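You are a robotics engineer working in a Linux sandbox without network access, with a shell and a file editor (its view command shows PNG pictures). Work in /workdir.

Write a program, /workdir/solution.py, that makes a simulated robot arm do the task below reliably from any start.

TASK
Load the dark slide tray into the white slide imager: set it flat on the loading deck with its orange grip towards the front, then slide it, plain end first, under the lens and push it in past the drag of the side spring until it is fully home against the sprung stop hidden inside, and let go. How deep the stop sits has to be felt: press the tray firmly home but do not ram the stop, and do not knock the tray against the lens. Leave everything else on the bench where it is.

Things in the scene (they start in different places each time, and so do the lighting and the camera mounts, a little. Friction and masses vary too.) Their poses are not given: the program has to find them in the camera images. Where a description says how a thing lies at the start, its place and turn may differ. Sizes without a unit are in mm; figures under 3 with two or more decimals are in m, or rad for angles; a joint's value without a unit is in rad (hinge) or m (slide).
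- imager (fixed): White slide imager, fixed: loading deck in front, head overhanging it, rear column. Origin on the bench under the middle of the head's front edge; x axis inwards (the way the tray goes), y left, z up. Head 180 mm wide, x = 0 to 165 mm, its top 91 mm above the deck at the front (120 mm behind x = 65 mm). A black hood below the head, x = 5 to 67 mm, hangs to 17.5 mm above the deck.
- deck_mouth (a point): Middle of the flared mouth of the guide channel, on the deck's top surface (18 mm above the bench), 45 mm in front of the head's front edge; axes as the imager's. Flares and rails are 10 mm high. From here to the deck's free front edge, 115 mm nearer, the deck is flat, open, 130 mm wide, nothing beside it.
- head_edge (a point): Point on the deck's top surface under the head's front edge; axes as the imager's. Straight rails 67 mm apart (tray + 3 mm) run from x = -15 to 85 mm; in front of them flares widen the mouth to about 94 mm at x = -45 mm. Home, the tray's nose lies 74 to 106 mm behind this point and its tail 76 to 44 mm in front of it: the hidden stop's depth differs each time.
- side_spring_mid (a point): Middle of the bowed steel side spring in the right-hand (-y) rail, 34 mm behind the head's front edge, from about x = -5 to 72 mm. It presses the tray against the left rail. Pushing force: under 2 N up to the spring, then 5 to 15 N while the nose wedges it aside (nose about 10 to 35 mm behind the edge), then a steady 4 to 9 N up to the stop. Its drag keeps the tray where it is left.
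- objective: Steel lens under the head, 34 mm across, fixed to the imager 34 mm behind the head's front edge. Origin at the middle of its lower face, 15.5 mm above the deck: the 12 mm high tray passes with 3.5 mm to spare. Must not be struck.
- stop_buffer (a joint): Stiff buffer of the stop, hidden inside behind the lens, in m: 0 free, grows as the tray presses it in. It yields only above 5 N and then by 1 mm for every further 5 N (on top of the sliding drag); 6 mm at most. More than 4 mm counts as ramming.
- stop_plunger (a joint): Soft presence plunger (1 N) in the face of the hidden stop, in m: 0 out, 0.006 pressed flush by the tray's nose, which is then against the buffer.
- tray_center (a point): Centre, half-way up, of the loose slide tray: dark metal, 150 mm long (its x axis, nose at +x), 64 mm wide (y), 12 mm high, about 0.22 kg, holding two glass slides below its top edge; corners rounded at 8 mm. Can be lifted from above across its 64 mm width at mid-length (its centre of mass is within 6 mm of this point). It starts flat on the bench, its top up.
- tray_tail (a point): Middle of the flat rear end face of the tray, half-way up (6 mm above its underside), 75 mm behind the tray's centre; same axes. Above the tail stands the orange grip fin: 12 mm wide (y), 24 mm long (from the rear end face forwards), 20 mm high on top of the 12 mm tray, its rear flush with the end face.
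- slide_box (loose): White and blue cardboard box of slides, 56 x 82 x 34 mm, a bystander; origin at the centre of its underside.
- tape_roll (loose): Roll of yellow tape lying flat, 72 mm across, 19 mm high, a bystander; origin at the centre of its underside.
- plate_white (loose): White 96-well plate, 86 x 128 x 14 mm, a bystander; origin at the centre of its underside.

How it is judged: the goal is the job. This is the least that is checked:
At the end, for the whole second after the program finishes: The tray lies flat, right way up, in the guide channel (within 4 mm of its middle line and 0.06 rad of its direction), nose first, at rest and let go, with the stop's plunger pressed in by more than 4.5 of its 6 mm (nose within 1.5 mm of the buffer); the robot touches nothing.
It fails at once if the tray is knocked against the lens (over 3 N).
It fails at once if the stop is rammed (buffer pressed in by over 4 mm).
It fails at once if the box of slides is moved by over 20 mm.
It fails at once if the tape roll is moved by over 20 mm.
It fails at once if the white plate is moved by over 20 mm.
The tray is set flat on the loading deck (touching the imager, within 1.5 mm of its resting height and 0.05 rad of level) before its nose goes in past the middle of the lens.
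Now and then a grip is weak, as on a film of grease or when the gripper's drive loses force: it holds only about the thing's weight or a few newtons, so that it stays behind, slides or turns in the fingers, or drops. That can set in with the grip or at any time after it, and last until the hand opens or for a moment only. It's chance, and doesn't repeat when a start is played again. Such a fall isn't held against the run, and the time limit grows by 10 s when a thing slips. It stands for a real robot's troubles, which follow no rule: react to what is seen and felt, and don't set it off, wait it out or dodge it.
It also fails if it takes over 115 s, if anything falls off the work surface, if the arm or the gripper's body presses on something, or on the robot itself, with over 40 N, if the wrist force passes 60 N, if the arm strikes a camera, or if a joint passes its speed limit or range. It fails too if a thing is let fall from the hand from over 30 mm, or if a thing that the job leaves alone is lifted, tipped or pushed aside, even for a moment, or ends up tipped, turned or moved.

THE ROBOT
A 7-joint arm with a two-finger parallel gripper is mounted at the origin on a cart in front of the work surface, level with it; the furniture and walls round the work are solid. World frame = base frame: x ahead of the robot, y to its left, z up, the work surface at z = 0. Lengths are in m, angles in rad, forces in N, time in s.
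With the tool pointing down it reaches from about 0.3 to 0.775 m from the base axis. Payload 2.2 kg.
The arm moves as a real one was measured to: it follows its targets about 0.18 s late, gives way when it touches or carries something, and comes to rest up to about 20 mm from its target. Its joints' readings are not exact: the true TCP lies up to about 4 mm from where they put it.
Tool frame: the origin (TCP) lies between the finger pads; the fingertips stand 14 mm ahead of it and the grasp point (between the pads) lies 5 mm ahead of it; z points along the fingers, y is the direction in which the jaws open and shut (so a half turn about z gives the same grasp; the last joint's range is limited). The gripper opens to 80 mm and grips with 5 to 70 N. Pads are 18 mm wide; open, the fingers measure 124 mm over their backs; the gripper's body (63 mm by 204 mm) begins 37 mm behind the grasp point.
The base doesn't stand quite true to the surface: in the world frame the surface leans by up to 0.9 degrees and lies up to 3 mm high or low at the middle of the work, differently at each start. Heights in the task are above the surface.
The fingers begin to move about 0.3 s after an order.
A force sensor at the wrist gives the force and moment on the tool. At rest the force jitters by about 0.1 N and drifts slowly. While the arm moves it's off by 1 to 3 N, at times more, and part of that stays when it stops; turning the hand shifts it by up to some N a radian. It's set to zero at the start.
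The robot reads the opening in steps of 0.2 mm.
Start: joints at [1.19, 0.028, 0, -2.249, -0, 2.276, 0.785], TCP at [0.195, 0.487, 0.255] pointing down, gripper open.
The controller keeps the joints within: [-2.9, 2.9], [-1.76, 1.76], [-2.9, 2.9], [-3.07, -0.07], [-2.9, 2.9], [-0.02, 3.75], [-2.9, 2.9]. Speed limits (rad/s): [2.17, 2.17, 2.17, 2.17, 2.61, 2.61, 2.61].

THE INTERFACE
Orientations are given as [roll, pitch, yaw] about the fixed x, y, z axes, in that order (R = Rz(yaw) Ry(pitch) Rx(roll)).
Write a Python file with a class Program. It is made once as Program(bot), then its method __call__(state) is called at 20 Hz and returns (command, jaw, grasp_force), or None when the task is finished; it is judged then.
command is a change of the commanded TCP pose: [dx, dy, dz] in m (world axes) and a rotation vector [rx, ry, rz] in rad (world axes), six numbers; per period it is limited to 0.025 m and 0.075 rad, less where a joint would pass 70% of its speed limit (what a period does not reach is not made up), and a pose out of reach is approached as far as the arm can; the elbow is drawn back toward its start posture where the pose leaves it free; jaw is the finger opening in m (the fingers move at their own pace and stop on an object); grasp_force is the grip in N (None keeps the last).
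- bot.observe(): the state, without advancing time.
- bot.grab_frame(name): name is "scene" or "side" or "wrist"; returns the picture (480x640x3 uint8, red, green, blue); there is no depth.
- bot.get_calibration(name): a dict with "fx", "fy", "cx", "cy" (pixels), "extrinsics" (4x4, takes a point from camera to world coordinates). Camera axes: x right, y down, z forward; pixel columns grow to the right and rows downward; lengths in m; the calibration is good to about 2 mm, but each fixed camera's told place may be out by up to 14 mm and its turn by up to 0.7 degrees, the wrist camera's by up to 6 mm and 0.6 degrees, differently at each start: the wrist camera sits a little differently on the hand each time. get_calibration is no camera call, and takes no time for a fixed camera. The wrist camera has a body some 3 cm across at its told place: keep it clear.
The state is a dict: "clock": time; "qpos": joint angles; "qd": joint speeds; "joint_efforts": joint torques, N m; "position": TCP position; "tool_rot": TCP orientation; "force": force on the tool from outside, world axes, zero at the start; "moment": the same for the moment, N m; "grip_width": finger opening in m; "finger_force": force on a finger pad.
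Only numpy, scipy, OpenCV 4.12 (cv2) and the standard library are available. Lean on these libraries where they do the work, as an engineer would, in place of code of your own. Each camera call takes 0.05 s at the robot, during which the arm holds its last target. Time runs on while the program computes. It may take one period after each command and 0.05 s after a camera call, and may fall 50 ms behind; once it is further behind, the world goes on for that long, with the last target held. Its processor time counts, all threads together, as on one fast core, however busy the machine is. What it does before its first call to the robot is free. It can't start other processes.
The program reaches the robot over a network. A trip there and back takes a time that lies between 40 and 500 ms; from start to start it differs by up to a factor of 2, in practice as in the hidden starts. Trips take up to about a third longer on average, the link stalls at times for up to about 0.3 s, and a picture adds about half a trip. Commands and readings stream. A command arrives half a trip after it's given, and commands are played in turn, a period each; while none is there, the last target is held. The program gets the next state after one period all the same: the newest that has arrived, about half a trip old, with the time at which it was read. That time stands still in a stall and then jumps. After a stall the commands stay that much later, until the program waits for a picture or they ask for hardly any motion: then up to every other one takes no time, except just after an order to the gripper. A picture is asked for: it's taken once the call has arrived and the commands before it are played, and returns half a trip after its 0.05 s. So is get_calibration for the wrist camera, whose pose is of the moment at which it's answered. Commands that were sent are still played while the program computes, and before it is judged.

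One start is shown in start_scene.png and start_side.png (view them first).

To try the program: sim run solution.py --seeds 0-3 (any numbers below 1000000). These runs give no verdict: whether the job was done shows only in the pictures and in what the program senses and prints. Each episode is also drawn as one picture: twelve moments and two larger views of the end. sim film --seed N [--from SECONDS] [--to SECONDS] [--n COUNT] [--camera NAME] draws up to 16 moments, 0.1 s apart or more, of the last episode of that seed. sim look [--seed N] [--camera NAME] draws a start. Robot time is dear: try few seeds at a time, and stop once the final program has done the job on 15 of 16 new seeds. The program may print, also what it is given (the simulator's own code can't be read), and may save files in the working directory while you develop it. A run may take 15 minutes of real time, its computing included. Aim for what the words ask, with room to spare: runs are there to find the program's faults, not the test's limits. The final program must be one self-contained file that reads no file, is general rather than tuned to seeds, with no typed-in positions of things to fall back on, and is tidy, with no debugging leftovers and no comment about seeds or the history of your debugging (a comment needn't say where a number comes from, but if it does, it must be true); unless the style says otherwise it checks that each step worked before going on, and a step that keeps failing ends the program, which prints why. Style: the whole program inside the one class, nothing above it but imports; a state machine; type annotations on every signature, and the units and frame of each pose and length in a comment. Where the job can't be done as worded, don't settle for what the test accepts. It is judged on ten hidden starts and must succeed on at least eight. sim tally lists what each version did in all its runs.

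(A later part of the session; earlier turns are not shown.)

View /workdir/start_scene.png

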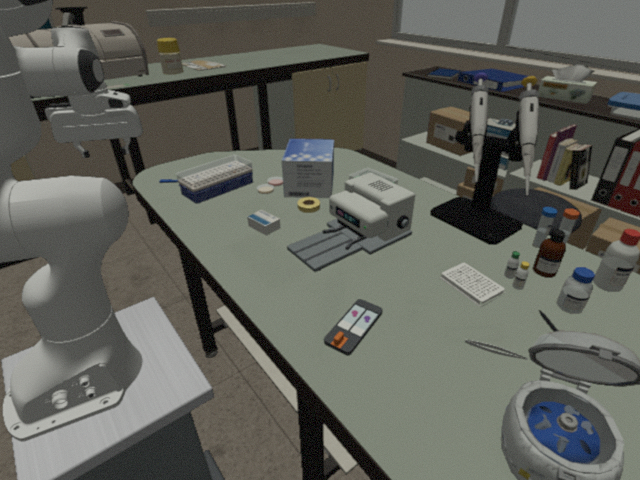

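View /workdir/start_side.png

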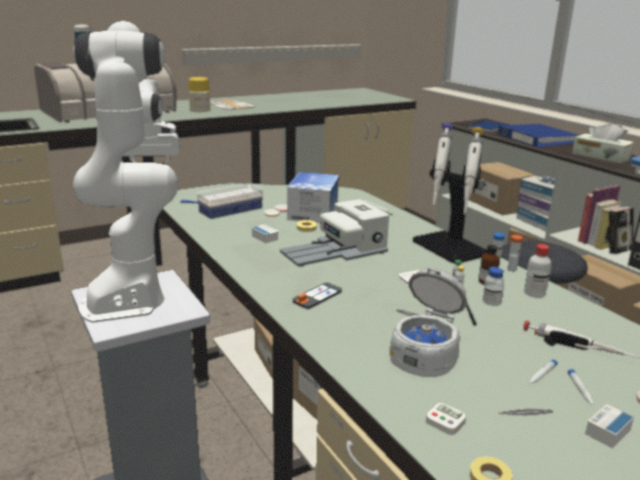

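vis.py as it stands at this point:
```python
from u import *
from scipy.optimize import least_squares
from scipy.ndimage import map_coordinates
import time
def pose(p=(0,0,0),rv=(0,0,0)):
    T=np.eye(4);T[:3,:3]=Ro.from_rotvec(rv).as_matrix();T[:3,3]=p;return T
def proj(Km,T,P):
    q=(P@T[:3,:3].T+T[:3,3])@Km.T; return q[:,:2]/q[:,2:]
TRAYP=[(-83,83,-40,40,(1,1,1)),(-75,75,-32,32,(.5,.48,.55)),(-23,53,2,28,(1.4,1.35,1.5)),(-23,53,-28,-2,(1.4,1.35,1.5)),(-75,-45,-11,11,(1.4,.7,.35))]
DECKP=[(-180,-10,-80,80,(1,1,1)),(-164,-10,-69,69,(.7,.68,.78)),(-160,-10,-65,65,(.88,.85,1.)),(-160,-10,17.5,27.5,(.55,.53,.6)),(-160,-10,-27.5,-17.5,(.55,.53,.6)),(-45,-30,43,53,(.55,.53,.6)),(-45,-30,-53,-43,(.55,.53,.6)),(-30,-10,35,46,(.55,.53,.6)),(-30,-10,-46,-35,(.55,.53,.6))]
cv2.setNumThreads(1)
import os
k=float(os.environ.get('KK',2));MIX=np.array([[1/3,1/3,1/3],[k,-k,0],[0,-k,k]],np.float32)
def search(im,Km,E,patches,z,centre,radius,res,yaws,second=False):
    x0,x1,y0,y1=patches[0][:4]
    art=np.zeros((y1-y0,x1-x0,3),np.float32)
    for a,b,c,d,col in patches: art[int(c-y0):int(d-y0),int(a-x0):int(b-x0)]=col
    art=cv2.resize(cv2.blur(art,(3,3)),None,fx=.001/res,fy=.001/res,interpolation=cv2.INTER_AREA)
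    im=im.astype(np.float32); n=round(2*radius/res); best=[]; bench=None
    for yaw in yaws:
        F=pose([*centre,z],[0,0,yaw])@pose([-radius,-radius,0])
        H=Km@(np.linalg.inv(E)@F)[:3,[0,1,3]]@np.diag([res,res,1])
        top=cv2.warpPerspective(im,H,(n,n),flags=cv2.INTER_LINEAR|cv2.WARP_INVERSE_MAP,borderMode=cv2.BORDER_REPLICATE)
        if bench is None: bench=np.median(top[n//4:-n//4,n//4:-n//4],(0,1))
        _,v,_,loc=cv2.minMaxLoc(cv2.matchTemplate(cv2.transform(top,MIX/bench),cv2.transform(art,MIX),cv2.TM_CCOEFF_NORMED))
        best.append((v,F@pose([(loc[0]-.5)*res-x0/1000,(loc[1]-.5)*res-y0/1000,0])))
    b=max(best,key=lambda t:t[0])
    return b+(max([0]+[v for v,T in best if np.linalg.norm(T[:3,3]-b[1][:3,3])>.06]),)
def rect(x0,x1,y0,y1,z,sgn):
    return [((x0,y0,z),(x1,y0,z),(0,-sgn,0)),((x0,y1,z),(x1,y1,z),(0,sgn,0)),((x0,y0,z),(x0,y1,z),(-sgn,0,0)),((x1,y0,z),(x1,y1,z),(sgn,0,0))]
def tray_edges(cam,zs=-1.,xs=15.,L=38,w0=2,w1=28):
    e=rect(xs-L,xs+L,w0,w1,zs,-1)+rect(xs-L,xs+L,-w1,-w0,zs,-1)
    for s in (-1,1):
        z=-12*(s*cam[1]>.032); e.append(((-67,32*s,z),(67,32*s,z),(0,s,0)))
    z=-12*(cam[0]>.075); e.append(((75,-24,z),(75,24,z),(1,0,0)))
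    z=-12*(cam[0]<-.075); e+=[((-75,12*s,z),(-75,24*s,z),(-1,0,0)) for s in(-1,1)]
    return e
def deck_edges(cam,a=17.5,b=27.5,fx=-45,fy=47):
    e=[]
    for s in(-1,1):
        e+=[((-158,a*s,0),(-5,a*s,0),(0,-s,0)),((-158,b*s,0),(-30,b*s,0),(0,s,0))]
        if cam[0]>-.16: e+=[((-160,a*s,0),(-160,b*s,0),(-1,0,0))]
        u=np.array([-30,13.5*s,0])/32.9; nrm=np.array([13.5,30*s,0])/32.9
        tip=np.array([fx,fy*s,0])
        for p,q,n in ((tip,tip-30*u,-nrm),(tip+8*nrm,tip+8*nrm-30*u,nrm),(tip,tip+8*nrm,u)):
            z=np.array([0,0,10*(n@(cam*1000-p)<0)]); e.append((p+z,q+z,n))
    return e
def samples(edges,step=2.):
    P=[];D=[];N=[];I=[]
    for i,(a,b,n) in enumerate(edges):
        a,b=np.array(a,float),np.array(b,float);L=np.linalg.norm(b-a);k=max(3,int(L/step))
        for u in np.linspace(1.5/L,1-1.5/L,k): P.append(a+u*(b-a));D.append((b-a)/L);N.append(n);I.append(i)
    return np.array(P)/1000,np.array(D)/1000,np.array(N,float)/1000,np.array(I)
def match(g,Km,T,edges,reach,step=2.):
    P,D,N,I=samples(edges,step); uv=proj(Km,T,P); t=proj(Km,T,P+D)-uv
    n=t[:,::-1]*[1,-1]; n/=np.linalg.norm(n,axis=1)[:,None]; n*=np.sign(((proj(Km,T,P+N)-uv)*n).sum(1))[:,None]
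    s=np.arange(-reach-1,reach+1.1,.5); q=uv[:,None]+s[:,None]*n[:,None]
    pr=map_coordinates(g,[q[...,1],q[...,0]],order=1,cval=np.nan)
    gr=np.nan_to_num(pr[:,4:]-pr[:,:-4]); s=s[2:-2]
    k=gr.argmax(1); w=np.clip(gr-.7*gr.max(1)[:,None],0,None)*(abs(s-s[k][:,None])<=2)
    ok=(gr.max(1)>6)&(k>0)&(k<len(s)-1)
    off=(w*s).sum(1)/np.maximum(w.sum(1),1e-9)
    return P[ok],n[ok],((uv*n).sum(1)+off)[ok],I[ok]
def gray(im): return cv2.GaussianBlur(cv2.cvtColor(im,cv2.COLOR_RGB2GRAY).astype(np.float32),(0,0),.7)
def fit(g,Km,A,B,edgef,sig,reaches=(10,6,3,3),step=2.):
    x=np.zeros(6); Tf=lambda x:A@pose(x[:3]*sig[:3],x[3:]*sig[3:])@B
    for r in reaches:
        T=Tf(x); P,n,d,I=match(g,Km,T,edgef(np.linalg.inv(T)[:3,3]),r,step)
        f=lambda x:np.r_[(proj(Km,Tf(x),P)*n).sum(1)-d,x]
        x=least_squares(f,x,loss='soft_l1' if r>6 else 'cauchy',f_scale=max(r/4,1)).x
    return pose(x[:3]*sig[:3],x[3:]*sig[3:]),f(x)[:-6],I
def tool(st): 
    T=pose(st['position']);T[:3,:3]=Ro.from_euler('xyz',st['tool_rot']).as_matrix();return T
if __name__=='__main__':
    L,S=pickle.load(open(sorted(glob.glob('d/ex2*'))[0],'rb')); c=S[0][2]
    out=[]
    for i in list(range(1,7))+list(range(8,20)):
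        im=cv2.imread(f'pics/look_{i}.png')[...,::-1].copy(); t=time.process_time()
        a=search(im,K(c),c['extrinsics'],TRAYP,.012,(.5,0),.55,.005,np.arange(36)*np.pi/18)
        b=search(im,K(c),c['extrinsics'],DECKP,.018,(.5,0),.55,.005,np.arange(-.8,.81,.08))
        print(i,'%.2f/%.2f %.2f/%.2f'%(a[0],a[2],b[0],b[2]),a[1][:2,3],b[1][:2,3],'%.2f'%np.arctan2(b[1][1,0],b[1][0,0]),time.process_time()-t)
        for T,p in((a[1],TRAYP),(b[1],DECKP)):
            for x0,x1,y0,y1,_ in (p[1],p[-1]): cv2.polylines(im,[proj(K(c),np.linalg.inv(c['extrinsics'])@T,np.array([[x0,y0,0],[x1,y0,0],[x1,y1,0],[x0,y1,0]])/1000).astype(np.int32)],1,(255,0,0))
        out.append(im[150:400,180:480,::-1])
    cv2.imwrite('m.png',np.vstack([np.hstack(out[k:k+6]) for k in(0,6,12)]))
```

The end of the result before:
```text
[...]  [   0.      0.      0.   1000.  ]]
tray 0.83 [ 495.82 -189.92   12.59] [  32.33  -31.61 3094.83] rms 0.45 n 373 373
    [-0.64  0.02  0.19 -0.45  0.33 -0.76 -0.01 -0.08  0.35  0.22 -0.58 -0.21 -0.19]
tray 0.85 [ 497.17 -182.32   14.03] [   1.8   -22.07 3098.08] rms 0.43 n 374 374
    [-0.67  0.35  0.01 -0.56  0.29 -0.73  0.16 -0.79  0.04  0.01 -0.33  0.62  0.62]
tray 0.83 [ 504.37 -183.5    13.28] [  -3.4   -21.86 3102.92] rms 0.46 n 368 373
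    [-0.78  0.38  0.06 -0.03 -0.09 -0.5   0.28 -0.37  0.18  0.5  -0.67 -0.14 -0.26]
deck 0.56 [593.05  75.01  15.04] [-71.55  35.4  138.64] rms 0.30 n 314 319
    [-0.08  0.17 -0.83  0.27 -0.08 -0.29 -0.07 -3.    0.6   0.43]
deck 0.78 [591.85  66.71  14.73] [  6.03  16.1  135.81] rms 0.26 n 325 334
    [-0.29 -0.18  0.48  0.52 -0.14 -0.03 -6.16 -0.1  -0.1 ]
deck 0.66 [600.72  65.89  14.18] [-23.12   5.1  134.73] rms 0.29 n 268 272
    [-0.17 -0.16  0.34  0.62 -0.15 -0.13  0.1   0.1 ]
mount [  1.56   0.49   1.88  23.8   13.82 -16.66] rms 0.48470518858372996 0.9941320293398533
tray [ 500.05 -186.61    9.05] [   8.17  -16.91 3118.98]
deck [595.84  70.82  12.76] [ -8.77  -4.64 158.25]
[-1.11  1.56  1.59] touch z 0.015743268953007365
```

```bash
cd /workdir; cat > line.py <<'E'
from vis import *
def chk(im,v0,v1,sg,us):
    g=gray(im); pts=[]
    for u in us:
        c=int(v0+(v1-v0)*u/640); p=g[c-8:c+9,u-2:u+3].mean(1); d=sg*np.diff(p); k=d.argmax(); w=np.clip(d-.5*d.max(),0,None); pts.append((u,c-8+.5+(w*np.arange(16)).sum()/w.sum()))
    pts=np.array(pts); x=(pts[:,0]-320)/390; p=np.polyfit(x,pts[:,1],2); print(p,'k1~',p[0]/(p[2]-240),np.std(np.polyval(p,x)-pts[:,1]))
for f in sorted(glob.glob('d/ex2*')):
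    L,S=pickle.load(open(f,'rb')); im=S[-1][1]; g=gray(im)
    a=np.diff(g[:120,5]).argmax(); b=np.diff(g[:120,634]).argmax(); chk(im,a,b,1,range(5,635,10))
for f in sorted(glob.glob('d/ex1*')):
    L,S=pickle.load(open(f,'rb')); im=S[-1][1]; g=gray(im)
    a=np.diff(g[250:365,5]).argmin()+250; b=np.diff(g[250:375,634]).argmin()+250; chk(im,a,b,-1,[u for u in range(5,635,10)])
E
python line.py
```

View /workdir/m.png

```text
[  0.   -13.17  50.84] k1~ -2.4984017329944984e-05 0.06908256638827655
[ -0.08 -12.88  46.95] k1~ 0.0004193116292083836 0.07390967947245325
[ -0.68  13.56 351.96] k1~ -0.00609063792897554 0.19584332228990267
[ -0.74  17.02 351.6 ] k1~ -0.0066270328394759555 0.2369494768583074
```

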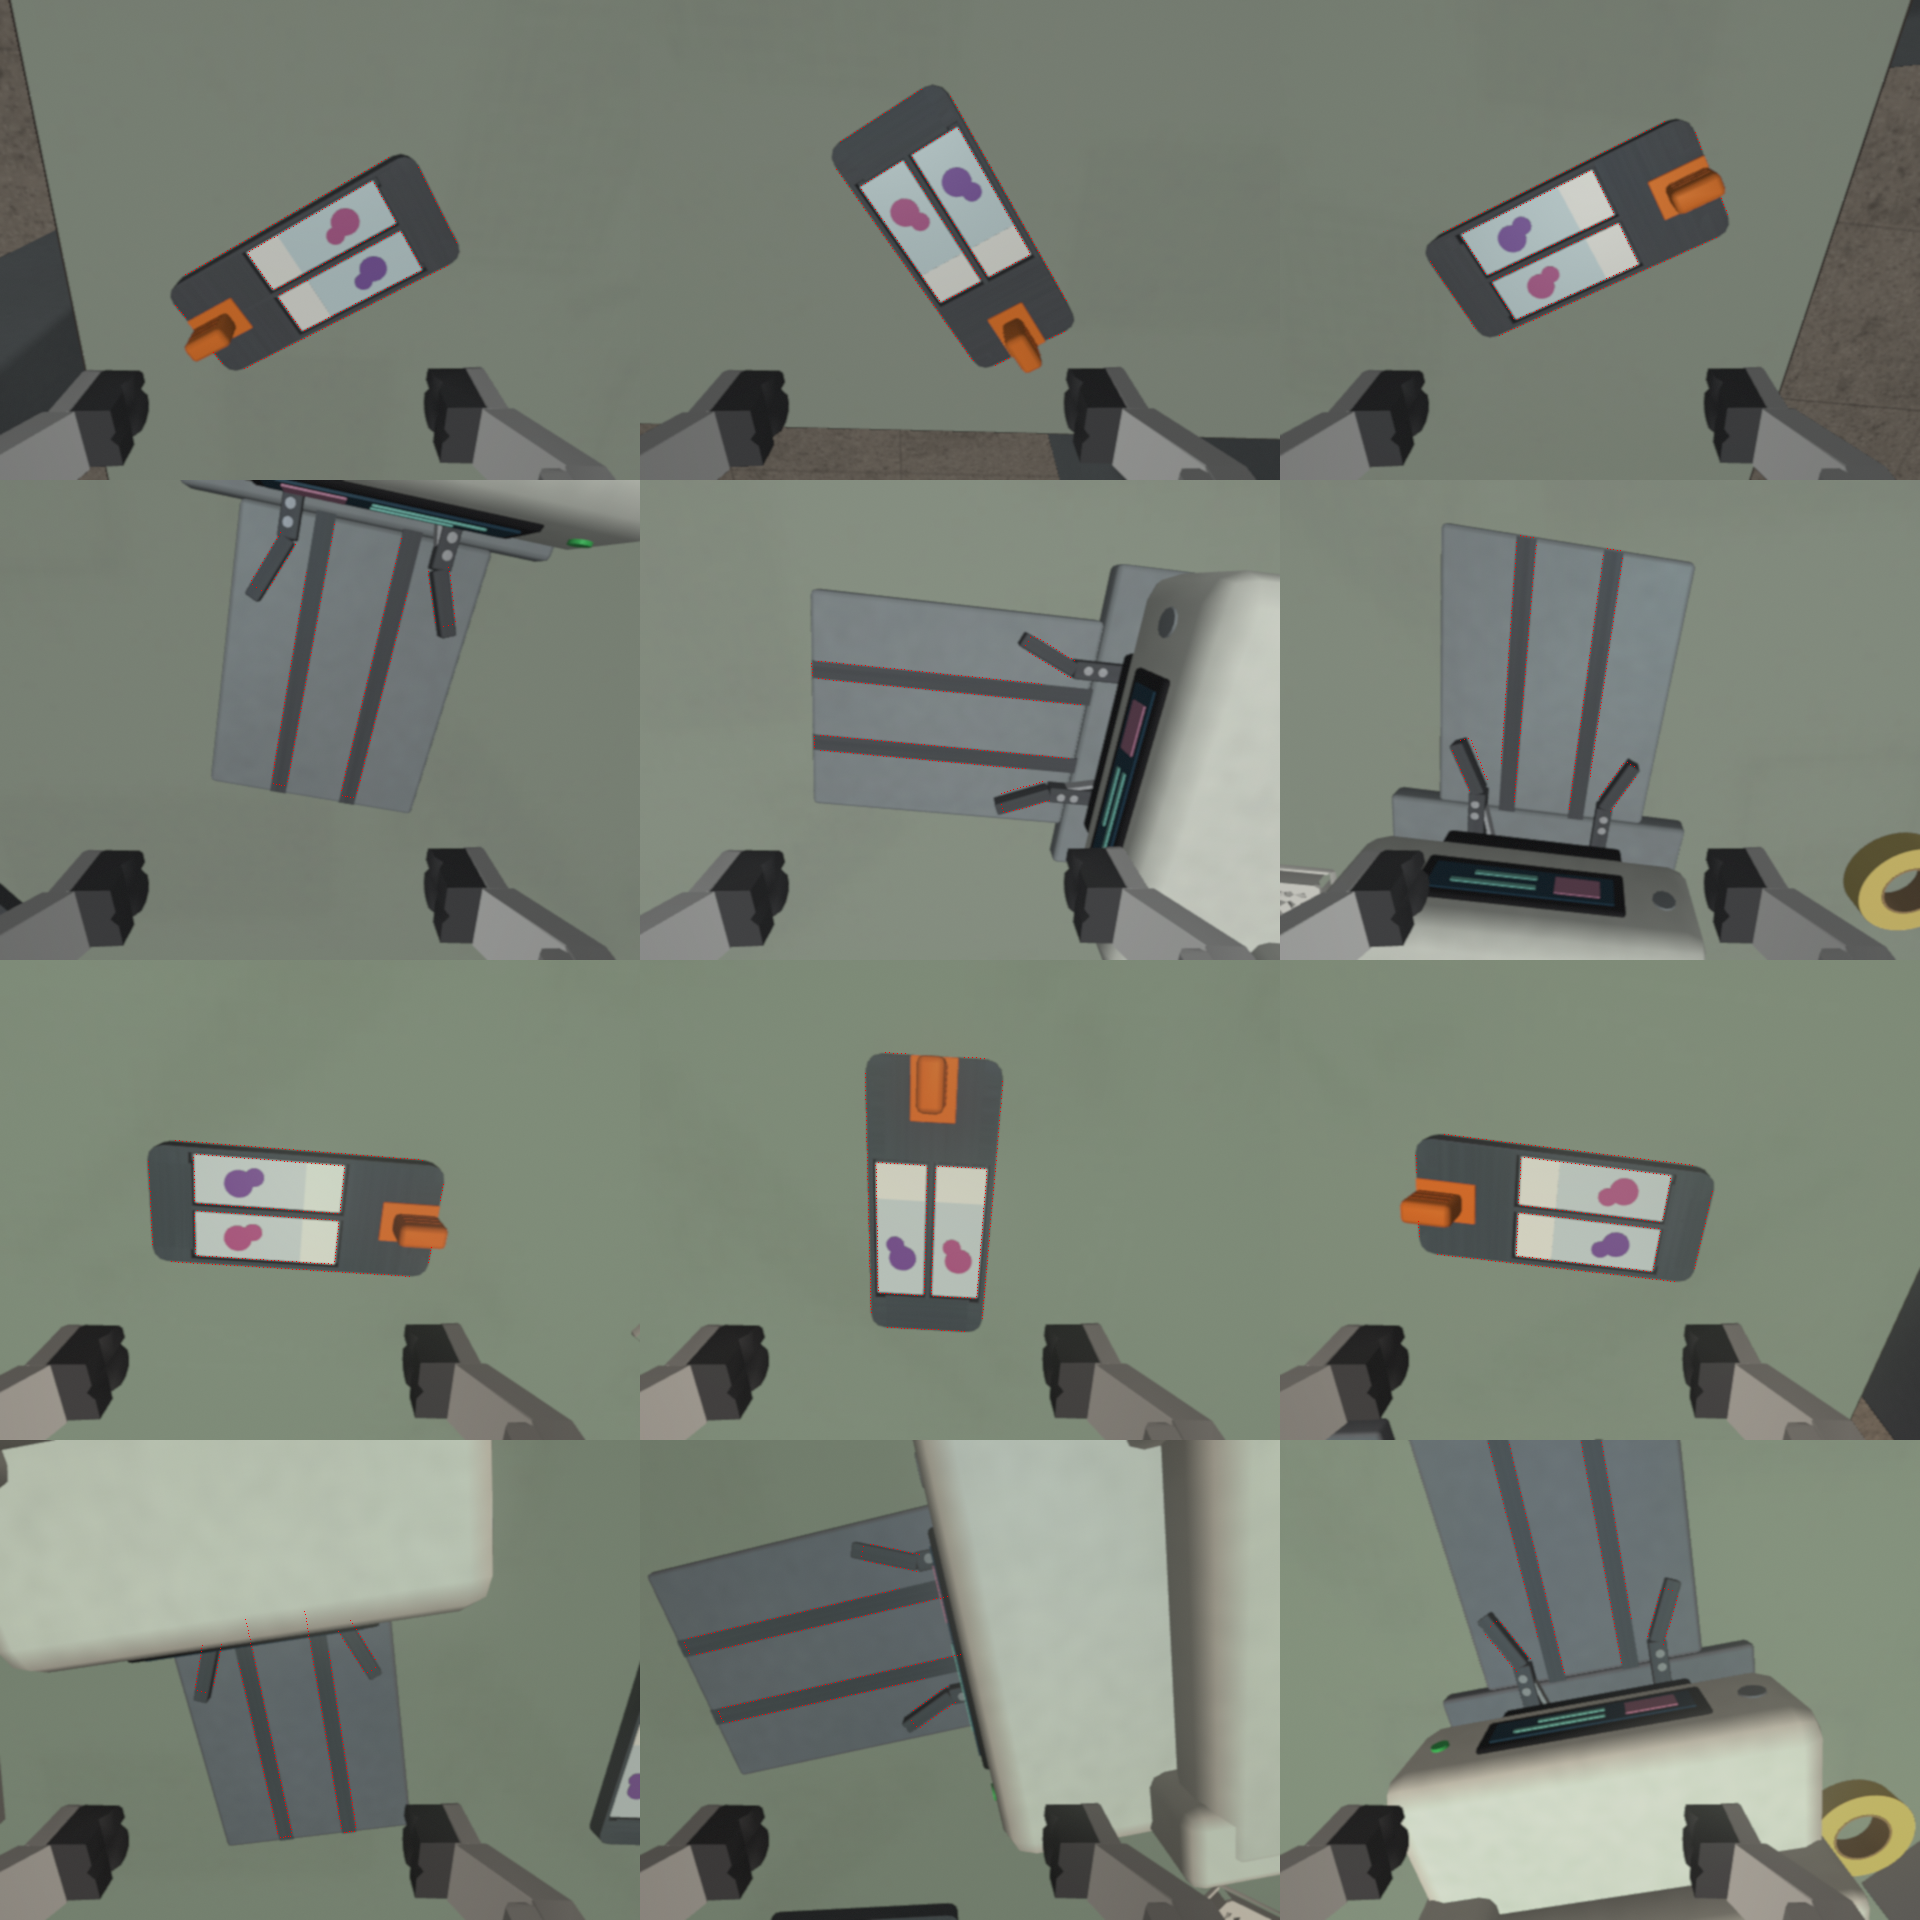

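```bash
cd /workdir; cat > bundle2.py <<'E'
from vis import *
import vis,sys
def samples(edges,step=None):
    P=[];D=[];N=[];I=[]
    for i,(a,b,n) in enumerate(edges):
        a,b=np.array(a,float),np.array(b,float);L=np.linalg.norm(b-a);u=np.linspace(.1,.9,16)[:,None]
        P.append(a+u*(b-a));D.append(np.tile((b-a)/L,(16,1)));N.append(np.tile(n,(16,1)));I+=[i]*16
    return np.vstack(P)/1000,np.vstack(D)/1000,np.vstack(N)/1000,np.arange(len(I))
vis.samples=samples
def deck_edges(cam,a=17.5,b=27.5,fx=-45,fy=47,w=8,dy=13.5):
    e=[]
    for s in(-1,1):
        e+=[((-160,a*s,0),(-20,a*s,0),(0,-s,0)),((-160,b*s,0),(-30,b*s,0),(0,s,0))]
        if cam[0]>-.16: e+=[((-160,a*s,0),(-160,b*s,0),(-1,0,0))]
        u=np.array([-30,dy*s,0])/np.hypot(30,dy); nrm=np.array([dy,30*s,0])/np.hypot(30,dy)
        tip=np.array([fx,fy*s,0])
        for p,q,n in ((tip,tip-30*u,-nrm),(tip+w*nrm,tip+w*nrm-30*u,nrm),(tip,tip+w*nrm,u)):
            z=np.array([0,0,10*(np.round(n,1)@(cam*1000-np.round(p,-1))<0)]); e.append((p+z,q+z,n))
    return e
sh0=np.array([-1,15,38,2,28, 17.5,27.5,-45,47,8,13.5, 0,0,0,0.])
def EF(name,sh): return (lambda cam:tray_edges(cam,*sh[:5])) if name=='tray' else (lambda cam:deck_edges(cam,*sh[5:11]))
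V=[];T0={};files=sorted(glob.glob('d/ex2*'))
for j,(f,(tx,ty)) in enumerate(zip(files,((.435,.32),(.5,-.19)))):
    L,S=pickle.load(open(f,'rb')); Km=K(S[1][2]); M=np.linalg.inv(tool(S[1][3]))@S[1][2]['extrinsics']
    for i in range(1,8):
        _,im,c,st=S[i]; E=c['extrinsics']; g=gray(im); name='tray' if i<4 else 'deck'
        if i<4: sc,T,_=search(im,Km,E,TRAYP,.012,(tx,ty),.13,.002,np.arange(72)*np.pi/36)
        elif i<7: sc,T,_=search(im,Km,E,DECKP,.018,(.55,.03),.18,.002,np.arange(-.4,.4,.04))
        d,r,I=fit(g,Km,np.linalg.inv(E)@T,np.eye(4),EF(name,sh0),np.array([.01,.01,.01,.005,.005,.1]))
        T=T@d; T0[j,name]=T; V.append([j,name,E,g,np.linalg.inv(E)@T])
def unpack(x,j,name,E):
    y=x[18*j:18*j+18]; k=6 if name=='tray' else 12
    return np.linalg.inv(E@pose(y[:3],y[3:6]))@T0[j,name]@pose(y[k:k+3],y[k+3:k+6])
for intr in (1e-3,3):
  x=np.r_[np.zeros(36),sh0]
  for it in range(3):
    obs=[]
    for j,name,E,g,Tc in V:
        if it: Tc=unpack(x,j,name,E)
        cam=np.linalg.inv(Tc)[:3,3]; obs.append((j,name,E,cam,*match(g,Km,Tc,EF(name,x[36:])(cam),4)[1:]))
    def F(x):
        r=[]; K2=Km+[[x[-4],0,x[-3]],[0,x[-4],x[-2]],[0,0,0]]
        for j,name,E,cam,n,d,I in obs:
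            P=samples(EF(name,x[36:])(cam))[0][I]
            r.append((proj(K2,unpack(x,j,name,E),P)*n).sum(1)-d-x[-1])
        return np.r_[np.concatenate(r),x[:3]/.004,x[3:6]/.006,x[18:21]/.004,x[21:24]/.006,x[-4:-1]/intr]
    x=least_squares(F,x,loss='cauchy',x_scale='jac',max_nfev=15).x; r=F(x)
  print('rms',np.sqrt(np.mean(r[abs(r)<2]**2)),(abs(r)<2).mean(),'shape',x[36:])
  res={}
  for j in(0,1):
    y=x[18*j:]; print('mount',y[:6]*1000)
    for name,k in(('tray',6),('deck',12)):
        T=T0[j,name]@pose(y[k:k+3],y[k+3:k+6]); print('  ',name,T[:3,3]*1000,Ro.from_matrix(T[:3,:3]).as_euler('xyz')*1000)
    res[files[j]]=M@pose(y[:3],y[3:6])
  pickle.dump((res,x[-4:]),open(f'd/mounts{int(intr)}.p','wb'))
E
KK=1 python bundle2.py
```

```text
rms 0.5460815915670004 0.9988759835144249 shape [ -1.5   14.6   37.79   2.52  28.03  17.05  27.36 -46.18  48.58   7.82  13.53  -0.     0.     0.     0.29]
mount [-1.49 -5.87 11.48 10.18  1.72 16.73]
   tray [433.46 305.38   5.41] [ -8.2   -7.54 534.65]
   deck [656.02 -13.58   9.67] [  -5.05  -19.08 -213.2 ]
mount [ 4.81 -5.28 12.94 10.75 -2.74 10.  ]
   tray [ 499.66 -186.52   -0.68] [  12.86  -12.63 3089.63]
   deck [593.    69.75   3.92] [-12.49  -3.51 128.29]
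rms 0.30659921674977925 0.9630252100840336 shape [ -1.71  14.63  36.83   2.99  27.27  16.03  27.11 -47.77  48.45   9.06  12.99  -0.45   2.77   1.52   1.13]
mount [-0.9  -5.76 14.11 -2.82 19.23 25.96]
   tray [432.51 305.99   7.2 ] [-13.18  23.85 520.3 ]
   deck [655.68 -15.11  11.67] [ -15.11   -6.65 -223.18]
mount [12.12 -7.29 22.83  6.81  0.59 10.63]
   tray [ 499.33 -186.75   -8.79] [  12.31  -15.55 3089.3 ]
   deck [593.43  68.56  -8.08] [ -8.41  32.3  116.55]
```

```bash
cd /workdir; python - <<'E'
s=open('bundle2.py').read()
s=s[:s.index('def unpack')]+'''
nV=len(V)
def unpack(x,k): return V[k][4]@pose(x[6*k:6*k+3]/1000,x[6*k+3:6*k+6]/100)
for intr in (1e-2,5):
  x=np.r_[np.zeros(6*nV),sh0]
  for it in range(3):
    obs=[]
    for k,(j,name,E,g,Tc) in enumerate(V):
        Tc=unpack(x,k); cam=np.linalg.inv(Tc)[:3,3]; obs.append((k,name,cam,*match(g,Km,Tc,EF(name,x[6*nV:])(cam),4)[1:]))
    def F(x):
        r=[]; K2=Km+[[x[-4],0,x[-3]],[0,x[-4],x[-2]],[0,0,0]]
        for k,name,cam,n,d,I in obs:
            P=samples(EF(name,x[6*nV:])(cam))[0][I]
            r.append((proj(K2,unpack(x,k),P)*n).sum(1)-d-x[-1])
        return np.r_[np.concatenate(r),x[-4:-1]/intr,(x[6*nV+7]+45)*10,(x[6*nV+5]+x[6*nV+6]-45)*10,x[-1]*30,x[:6*nV]*.05]
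    x=least_squares(F,x,loss='soft_l1',f_scale=.3,x_scale='jac',max_nfev=15).x; r=F(x)
  print('rms',np.sqrt(np.mean(r[abs(r)<2]**2)),(abs(r)<2).mean(),'shape',x[6*nV:])
  for k,(j,name,E,g,Tc) in enumerate(V):
    T=E@unpack(x,k); print(j,name,T[:3,3]*1000,Ro.from_matrix(T[:3,:3]).as_euler('xyz')*1000)
'''
s=s.replace("    for s in(-1,1):\n        e+=[((-160,a*s","    for s in(-1,1):\n        e+=[((-160,a*s")
open('bundle3.py','w').write(s)
E
KK=1 python bundle3.py; for s in 2 3 4 5 6 7 8 9 10 11; do sim look --seed $s --camera wrist; done | tail -1;  python -c "
import cv2,numpy as np
I=[cv2.imread(f'pics/look_{i}.png')[320:,:] for i in range(20,30)]
cv2.imwrite('m.png',np.hstack([np.vstack(I[:5]),np.vstack(I[5:])]))
"
```

View /workdir/m.png

```text
rms 0.21022495894407436 0.9996351696461145 shape [ -1.63  14.54  37.77   2.55  28.02  17.19  27.65 -44.96  49.17   7.98  13.37  -0.    -0.     0.     0.33]
0 tray [434.8  302.02  19.47] [ -5.16   2.99 549.59]
0 tray [430.31 304.29  19.72] [  0.13 -11.2  548.23]
0 tray [432.51 308.27  19.7 ] [-10.03 -13.21 549.56]
0 deck [650.67 -13.16  19.86] [  -4.85  -10.93 -197.67]
0 deck [655.97 -17.71  18.43] [ -19.33   -4.25 -199.31]
0 deck [660.39 -11.91  20.71] [ -15.3   -14.02 -200.22]
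0 deck [661.15 -10.06  22.16] [ -12.29  -14.82 -197.6 ]
1 tray [ 495.41 -189.73   13.59] [  18.1   -19.22 3099.94]
1 tray [ 497.05 -182.32   15.13] [  12.2   -11.64 3097.78]
1 tray [ 503.95 -183.64   14.19] [   9.34  -13.49 3098.75]
1 deck [587.45  74.22  15.64] [-17.07   5.3  136.45]
1 deck [586.38  66.14  15.37] [-16.12   3.62 138.42]
1 deck [594.51  65.24  16.02] [-24.93  -3.06 135.36]
1 deck [595.21  66.27  16.99] [-13.91   4.31 138.69]
rms 0.27237161112274694 0.9580777096114519 shape [ -1.81  14.51  37.75   2.57  27.98  17.26  27.75 -45.01  49.25   8.16  13.56  16.32  -0.82   9.33   0.36]
0 tray [433.76 305.92   9.32] [-11.85  -5.69 549.25]
0 tray [431.76 303.92   8.66] [-19.61 -51.67 548.71]
0 tray [433.71 304.27   9.99] [-21.1   -3.54 550.85]
0 deck [652.45 -13.6    9.8 ] [ -11.65  -26.31 -197.68]
0 deck [657.07 -15.61  -2.81] [  20.35  -63.21 -209.34]
0 deck [658.74 -11.46   7.47] [  -5.61   -1.74 -199.23]
0 deck [644.53  -6.66  10.44] [  14.03    8.5  -196.44]
1 tray [ 495.9  -184.87    3.48] [   3.12  -18.04 3100.43]
1 tray [ 498.62 -182.64    5.72] [   7.01    3.27 3098.47]
1 tray [ 503.52 -188.04    3.41] [ -18.88  -21.29 3099.6 ]
1 deck [589.55  73.71   4.08] [-26.14  -8.48 137.39]
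1 deck [587.37  68.26   1.48] [  37.55 -159.95  143.28]
1 deck [593.12  65.61   4.22] [ -8.32  19.33 136.3 ]
1 deck [593.76  66.62   5.41] [ 70.4   16.72 140.11]
picture: /workdir/pics/look_29.png
```

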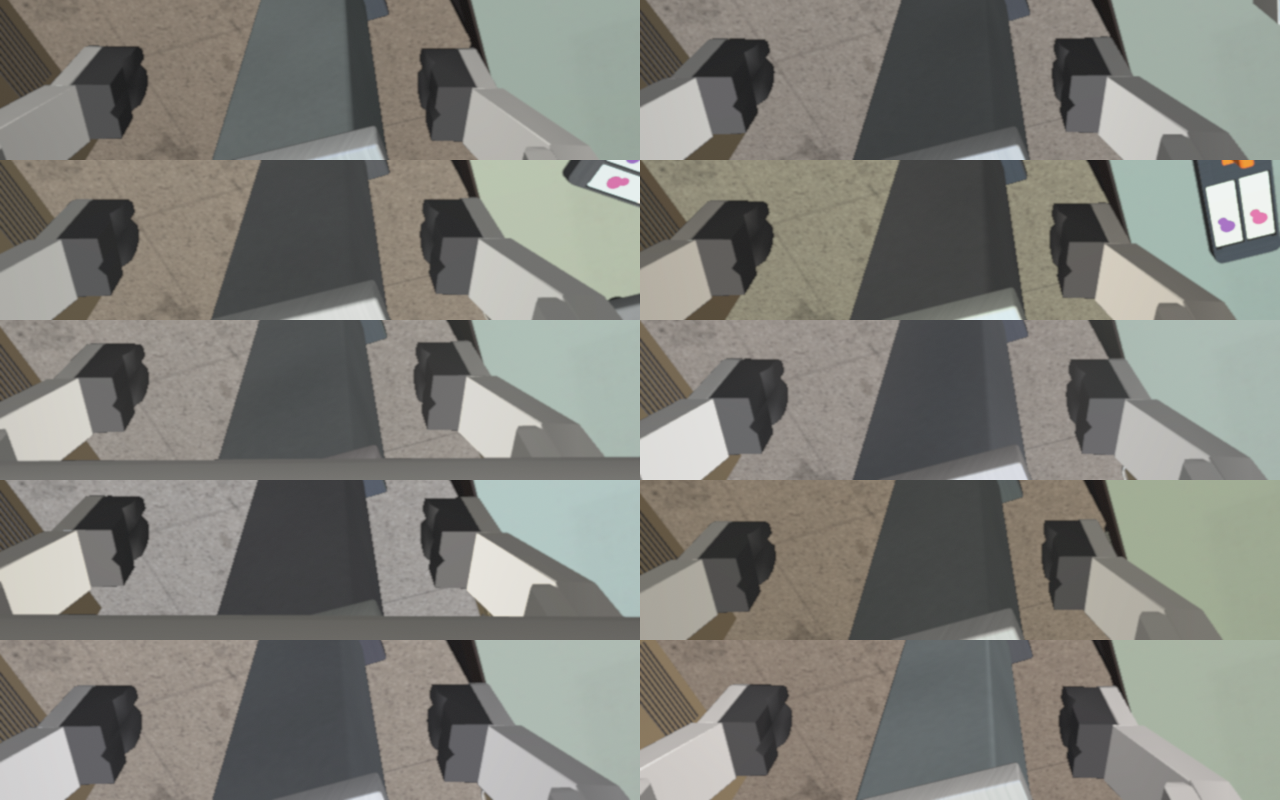

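```bash
cd /workdir; cat > pads.py <<'E'
exec(open('bundle2.py').read().split("V=[];")[0])
sh=np.array([-1.6,14.5,37.9,2.4,28.2,17.4,27.5,-45,49.1,7.8,13.4])
def pad_edges(w,xf=9,zb=-4,y1=8,y2=11,y3=10,zt=14):
    e=[]
    for s in(-1,1):
        e+=[((xf,s*(w+1),zt),(xf,s*(w+y1),zt),(0,0,1)),((xf,s*(w+y1),zt),(xf,s*(w+y2),zb),(0,s,0)),
            ((xf,s*(w+y3),zb),(-xf,s*(w+y3),zb),(0,s,0)),((-xf,s*(w+1),zb),(-xf,s*(w+y3),zb),(-1,0,0)),((xf,s*(w+1),zb),(xf,s*(w+y3),zb),(0,0,-1))]
    return e
def lg(im): return 60*np.log(gray(im)+5)
files=sorted(glob.glob('d/ex2*')); V=[]
for j,f in enumerate(files):
    L,S=pickle.load(open(f,'rb')); Km=K(S[1][2]); M=np.linalg.inv(tool(S[1][3]))@S[1][2]['extrinsics']
    for i in (3 if j==0 else 2,8): V.append((j,lg(S[i][1]),S[i][3]['grip_width']*500,S[i][1]))
x=np.r_[0,5,0,0,0,0,-5,4,0,0,0,0,9,-4,8,11,10.]
Tf=lambda x,j:pose(x[6*j:6*j+3]/1000,x[6*j+3:6*j+6]/1000)@np.linalg.inv(M)
for reach in(10,8,5,3,3):
    obs=[(j,w,*match(g,Km,Tf(x,j),pad_edges(w,*x[12:]),reach)[1:]) for j,g,w,_ in V]
    def F(x): return np.r_[np.concatenate([(proj(Km,Tf(x,j),samples(pad_edges(w,*x[12:]))[0][I])*n).sum(1)-d for j,w,n,d,I in obs]),x[3:6]/2,x[9:12]/2]
    x=least_squares(F,x,loss='cauchy',f_scale=reach/4,x_scale='jac').x; r=F(x); print(x,np.median(abs(r)),(abs(r)<1).mean())
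out=[]
for j,g,w,im in V:
    v=cv2.resize(im,None,fx=3,fy=3)
    for p in proj(Km,Tf(x,j),samples(pad_edges(w,*x[12:]))[0]): cv2.circle(v,tuple(np.round(p*3+1).astype(int)),1,(255,0,0))
    out.append(v[1050:,100:1600,::-1])
cv2.imwrite('m.png',np.vstack(out))
for j,(f,(tx,ty)) in enumerate(zip(files,((.435,.32),(.5,-.19)))):
    L,S=pickle.load(open(f,'rb'))
    for i in range(1,8):
        _,im,c,st=S[i]; E=tool(st)@np.linalg.inv(Tf(x,j)); g=gray(im); name='tray' if i<4 else 'deck'
        if i<4: sc,T,_=search(im,Km,E,TRAYP,.012,(tx,ty),.13,.002,np.arange(72)*np.pi/36)
        elif i<7: sc,T,_=search(im,Km,E,DECKP,.018,(.55,.03),.18,.002,np.arange(-.4,.4,.04))
        d,r,I=fit(g,Km,np.linalg.inv(E)@T,np.eye(4),EF(name,sh),np.array([.01,.01,.01,.02,.02,.1])); T=T@d
        print(j,name,T[:3,3]*1000,Ro.from_matrix(T[:3,:3]).as_euler('xyz')*1000,np.median(abs(r)))
    st=min((s for s,_,_ in L),key=lambda s:s['position'][2]); print('touch in deck frame',(np.linalg.inv(T)@tool(st)@[0,0,.014,1])*1000)
E
KK=1 python pads.py
```

View /workdir/m.png

```text
[ 2.59  4.82 -5.74 -0.97 -5.72 -5.7  -3.79  3.59 -5.26 -2.28 -3.35 -3.15  8.75  0.02  9.06  8.81  7.64] 0.29941052142035574 0.9213286713286714
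[ 2.99  4.62 -5.63 -2.94 -9.44 -3.88 -4.04  3.46 -5.12 -3.68 -1.63 -3.5   8.76  0.02  8.8   8.84  7.73] 0.18595220737397256 0.9922600619195047
[  2.94   1.37  -4.07 -32.25  -9.24  -4.13  -4.14   0.17  -3.56 -33.43  -0.88  -3.71   8.49  -0.51   8.97   8.85   7.66] 0.17136709058010524 0.9922600619195047
[  2.97   1.11  -3.92 -34.73  -9.49  -4.12  -4.16  -0.08  -3.45 -35.64  -0.69  -3.83   8.48  -0.55   8.99   8.85   7.66] 0.17673835958729 0.9922600619195047
[  2.97   1.11  -3.92 -34.73  -9.49  -4.14  -4.16  -0.07  -3.45 -35.58  -0.69  -3.83   8.48  -0.55   8.99   8.85   7.66] 0.17864140445115595 0.9922600619195047
0 tray [433.72 308.35  11.96] [ 18.37 -23.33 548.7 ] 0.23266743203788565
0 tray [436.6  305.41  12.82] [-24.55 -35.15 548.18] 0.1290763783923552
0 tray [434.13 302.    12.9 ] [-35.19   8.48 548.31] 0.15506804830998533
0 deck [658.32 -12.59  17.33] [  -6.7   -49.18 -198.38] 0.11999623300903295
0 deck [656.35 -10.07  12.37] [  14.5   -10.61 -199.49] 0.18079432839564546
0 deck [653.06 -12.33  12.01] [  -8.22   13.54 -200.49] 0.1775295227111755
0 deck [655.76 -11.36  10.87] [  -6.92   15.46 -198.54] 0.10994276450765028
touch in deck frame [-295.64  -61.96  -14.26 1000.  ]
1 tray [ 499.4  -183.96    7.4 ] [ -16.57  -20.66 3096.97] 0.1496898805979754
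1 tray [ 502.56 -186.47    8.8 ] [  11.85   20.37 3094.31] 0.0923402055503999
1 tray [ 500.06 -189.51    8.  ] [  44.67  -10.71 3095.28] 0.16626226498266305
1 deck [594.65  69.59  11.28] [-22.51 -30.61 132.76] 0.10872493454309051
1 deck [591.78  72.63  10.9 ] [ 17.63  -7.21 135.98] 0.18565010889026468
1 deck [588.32  70.04  11.24] [ -9.33  13.7  133.7 ] 0.16241848958782157
1 deck [590.93  70.47   8.97] [ -4.1   34.74 135.72] 0.18391072106874162
touch in deck frame [-246.23  -51.43  -16.   1000.  ]
```

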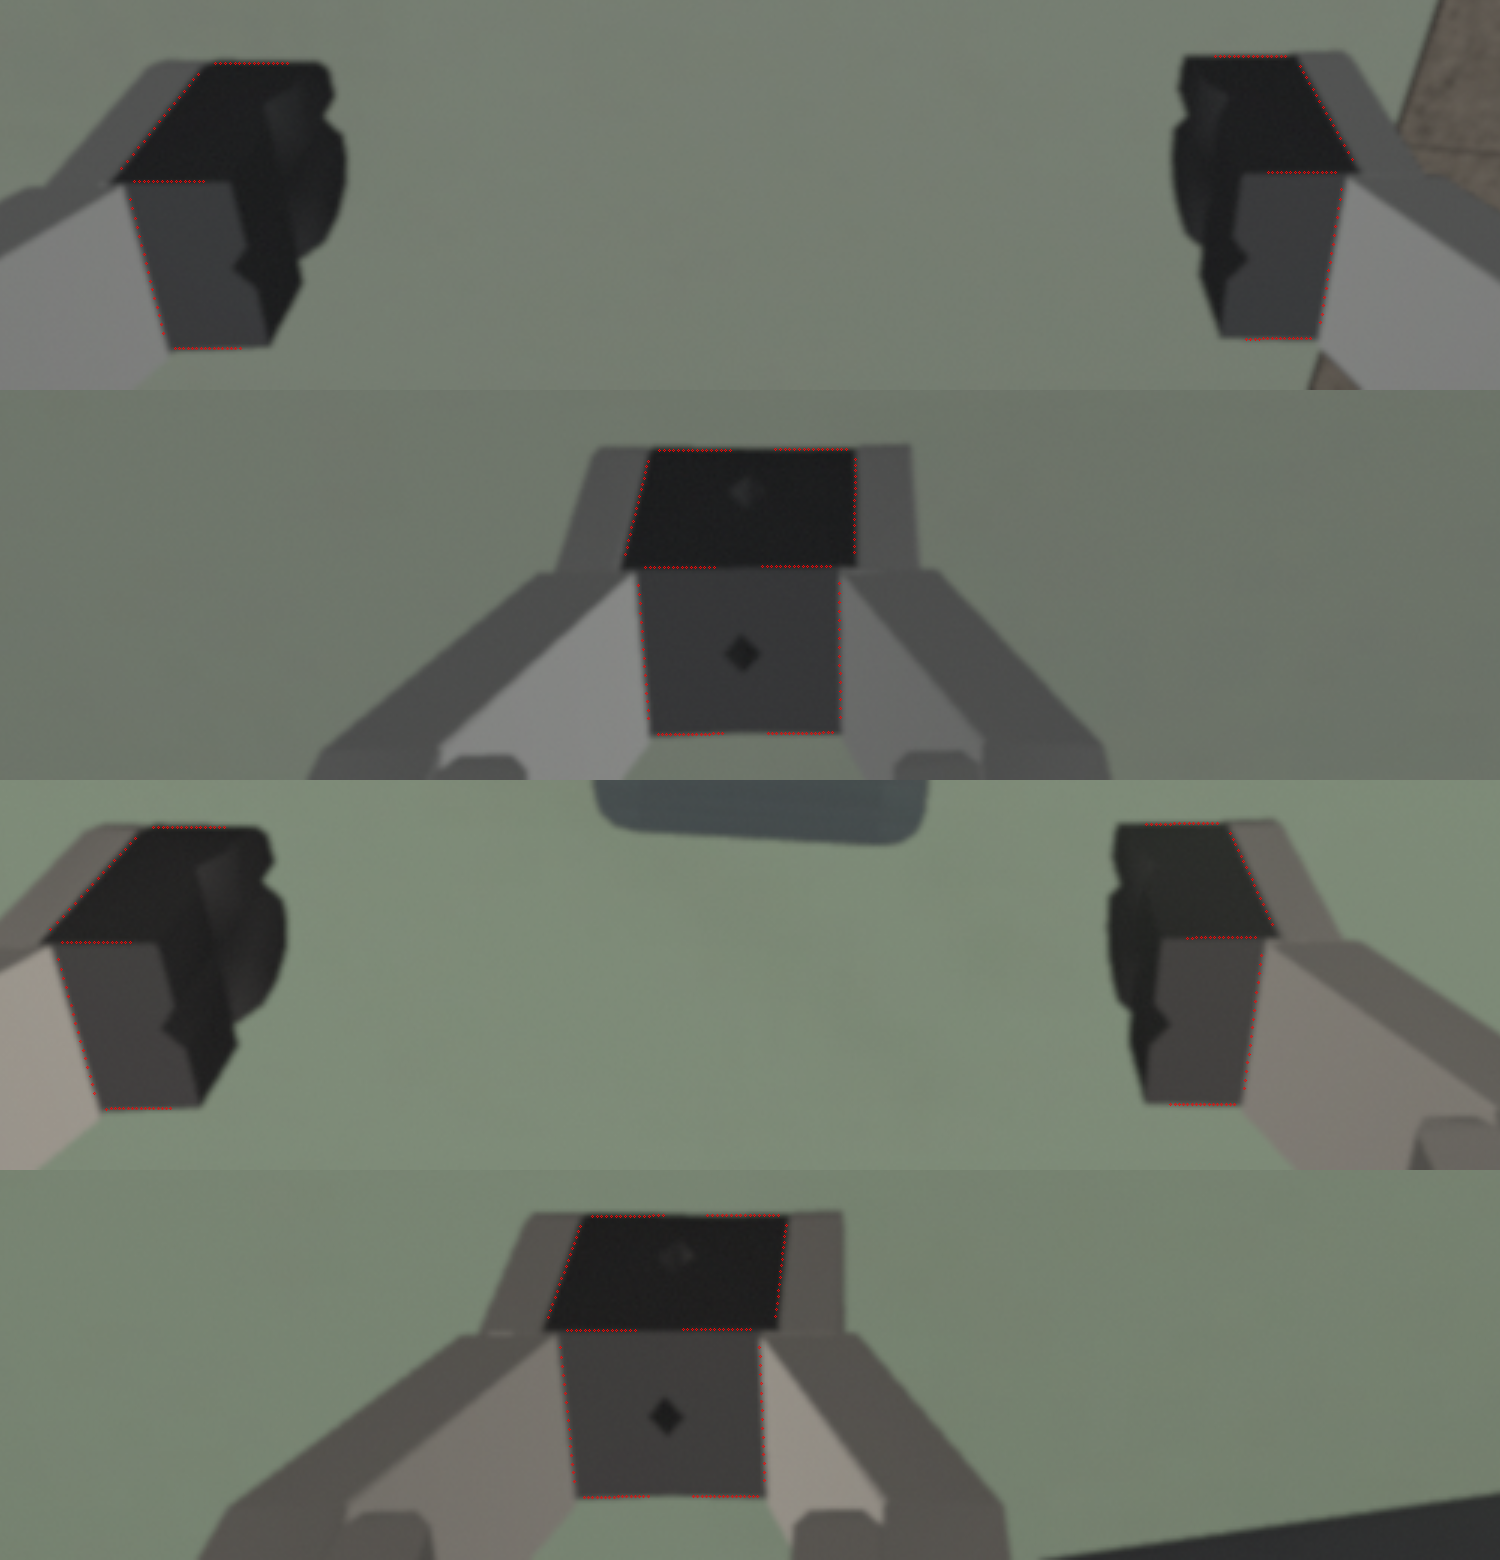

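```bash
cd /workdir; python - <<'E'
s=open('pads.py').read()
s=s.replace("x[3:6]/2,x[9:12]/2]","np.repeat(np.r_[x[3:5],x[9:11]],100)*.05]")
s=s[:s.index('out=[]')]+'''
print(x); shp=x[12:]; R=[]
for i in [7]+list(range(20,30)):
    im=cv2.imread(f'pics/look_{i}.png')[...,::-1].copy(); g=lg(im); ed=pad_edges(40.29,*shp); T=np.linalg.inv(M)
    P,D,N,_=samples(ed); a=proj(Km,T,P+N*.7); b=proj(Km,T,P-N*.7)
    sh=np.mgrid[-45:46,-45:46].reshape(2,-1).T
    f=lambda q:g[np.clip(np.round(q[:,1]).astype(int)+sh[:,1:],0,479),np.round(q[:,0]).astype(int)+sh[:,:1]]
    best=sh[np.clip(f(a)-f(b),-20,20).sum(1).argmax()]
    A=pose([*(best*.1/390),0])
    d,r,I=fit(g,Km,A,T,lambda c:ed,np.array([.01,.01,.01,.0001,.0001,.005]))
    Mt=np.linalg.inv(A@d@T); R.append((Mt-M)[:3,3]*1000); print(i,best,R[-1],Ro.from_matrix(d[:3,:3]).as_rotvec()*1000,np.median(abs(r)),(abs(r)<1).sum())
print(np.mean(R,0),np.std(R,0))
'''
open('pads2.py','w').write(s)
E
KK=1 python pads2.py
```

```text
[ 2.21  4.84 -5.72 -0.83 -2.91 -7.06 -3.96  3.64 -5.25 -1.92 -2.15 -3.83  8.76  0.02  9.06  8.85  7.67] 0.1454011782413902 0.9585921325051759
[ 2.47  4.7  -5.76 -1.89 -5.46 -5.73 -4.11  3.61 -5.22 -2.21 -1.17 -3.88  8.77  0.04  8.79  8.83  7.73] 0.15006177788168884 1.0
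[ 2.44  4.73 -5.8  -1.6  -5.19 -5.87 -4.13  3.64 -5.26 -1.93 -1.01 -3.88  8.78  0.06  8.78  8.82  7.73] 0.16038271835307683 0.9942307692307693
[ 2.3   4.76 -5.92 -1.05 -4.12 -6.39 -4.19  3.66 -5.43 -1.26 -0.59 -4.03  8.78  0.1   8.73  8.76  7.7 ] 0.13288285393866772 0.9721153846153846
[ 2.28  4.76 -5.92 -1.06 -4.03 -6.45 -4.18  3.67 -5.43 -1.25 -0.62 -4.02  8.78  0.1   8.73  8.76  7.7 ] 0.1331147238296353 0.9721153846153846
[ 2.28  4.76 -5.92 -1.06 -4.03 -6.45 -4.18  3.67 -5.43 -1.25 -0.62 -4.02  8.78  0.1   8.73  8.76  7.7 ]
7 [16 30] [ 2.54 -1.55  7.29] [-0.   -0.   -8.64] 0.25442671394059957 159
20 [ 4 27] [ 4.16 -0.76  4.7 ] [0.   0.   5.86] 0.20872311034012725 150
21 [13 16] [ 4.67 -3.67  0.87] [0.   0.   3.16] 0.28199716233660865 67
22 [-1 -2] [-1.16  0.3   0.45] [-0.01 -0.   -6.13] 0.3111956819836603 152
23 [ 9 -6] [-4.19 -1.39  2.32] [-0.01 -0.    3.82] 0.29790631333250417 158
24 [21 28] [ 5.05 -5.4   2.88] [0.   0.   2.97] 0.3593551386602485 67
25 [ 0 15] [ 5.4  -1.26 -0.49] [ 0.    0.   -0.68] 0.323609757383565 68
26 [-2 19] [1.01 2.12 6.47] [-0.    0.    7.38] 0.27067331347677737 139
27 [18 21] [ 5.61 -6.19 -0.04] [0.   0.   9.42] 0.07456233589925887 67
28 [-16  18] [3.31 4.07 2.59] [-0.   -0.   -5.85] 0.23054212928946072 151
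29 [ 4 23] [ 4.58 -1.57  3.43] [-0.    0.    5.73] 0.18965363106042332 142
[ 2.82 -1.39  2.77] [2.96 2.86 2.45]
```

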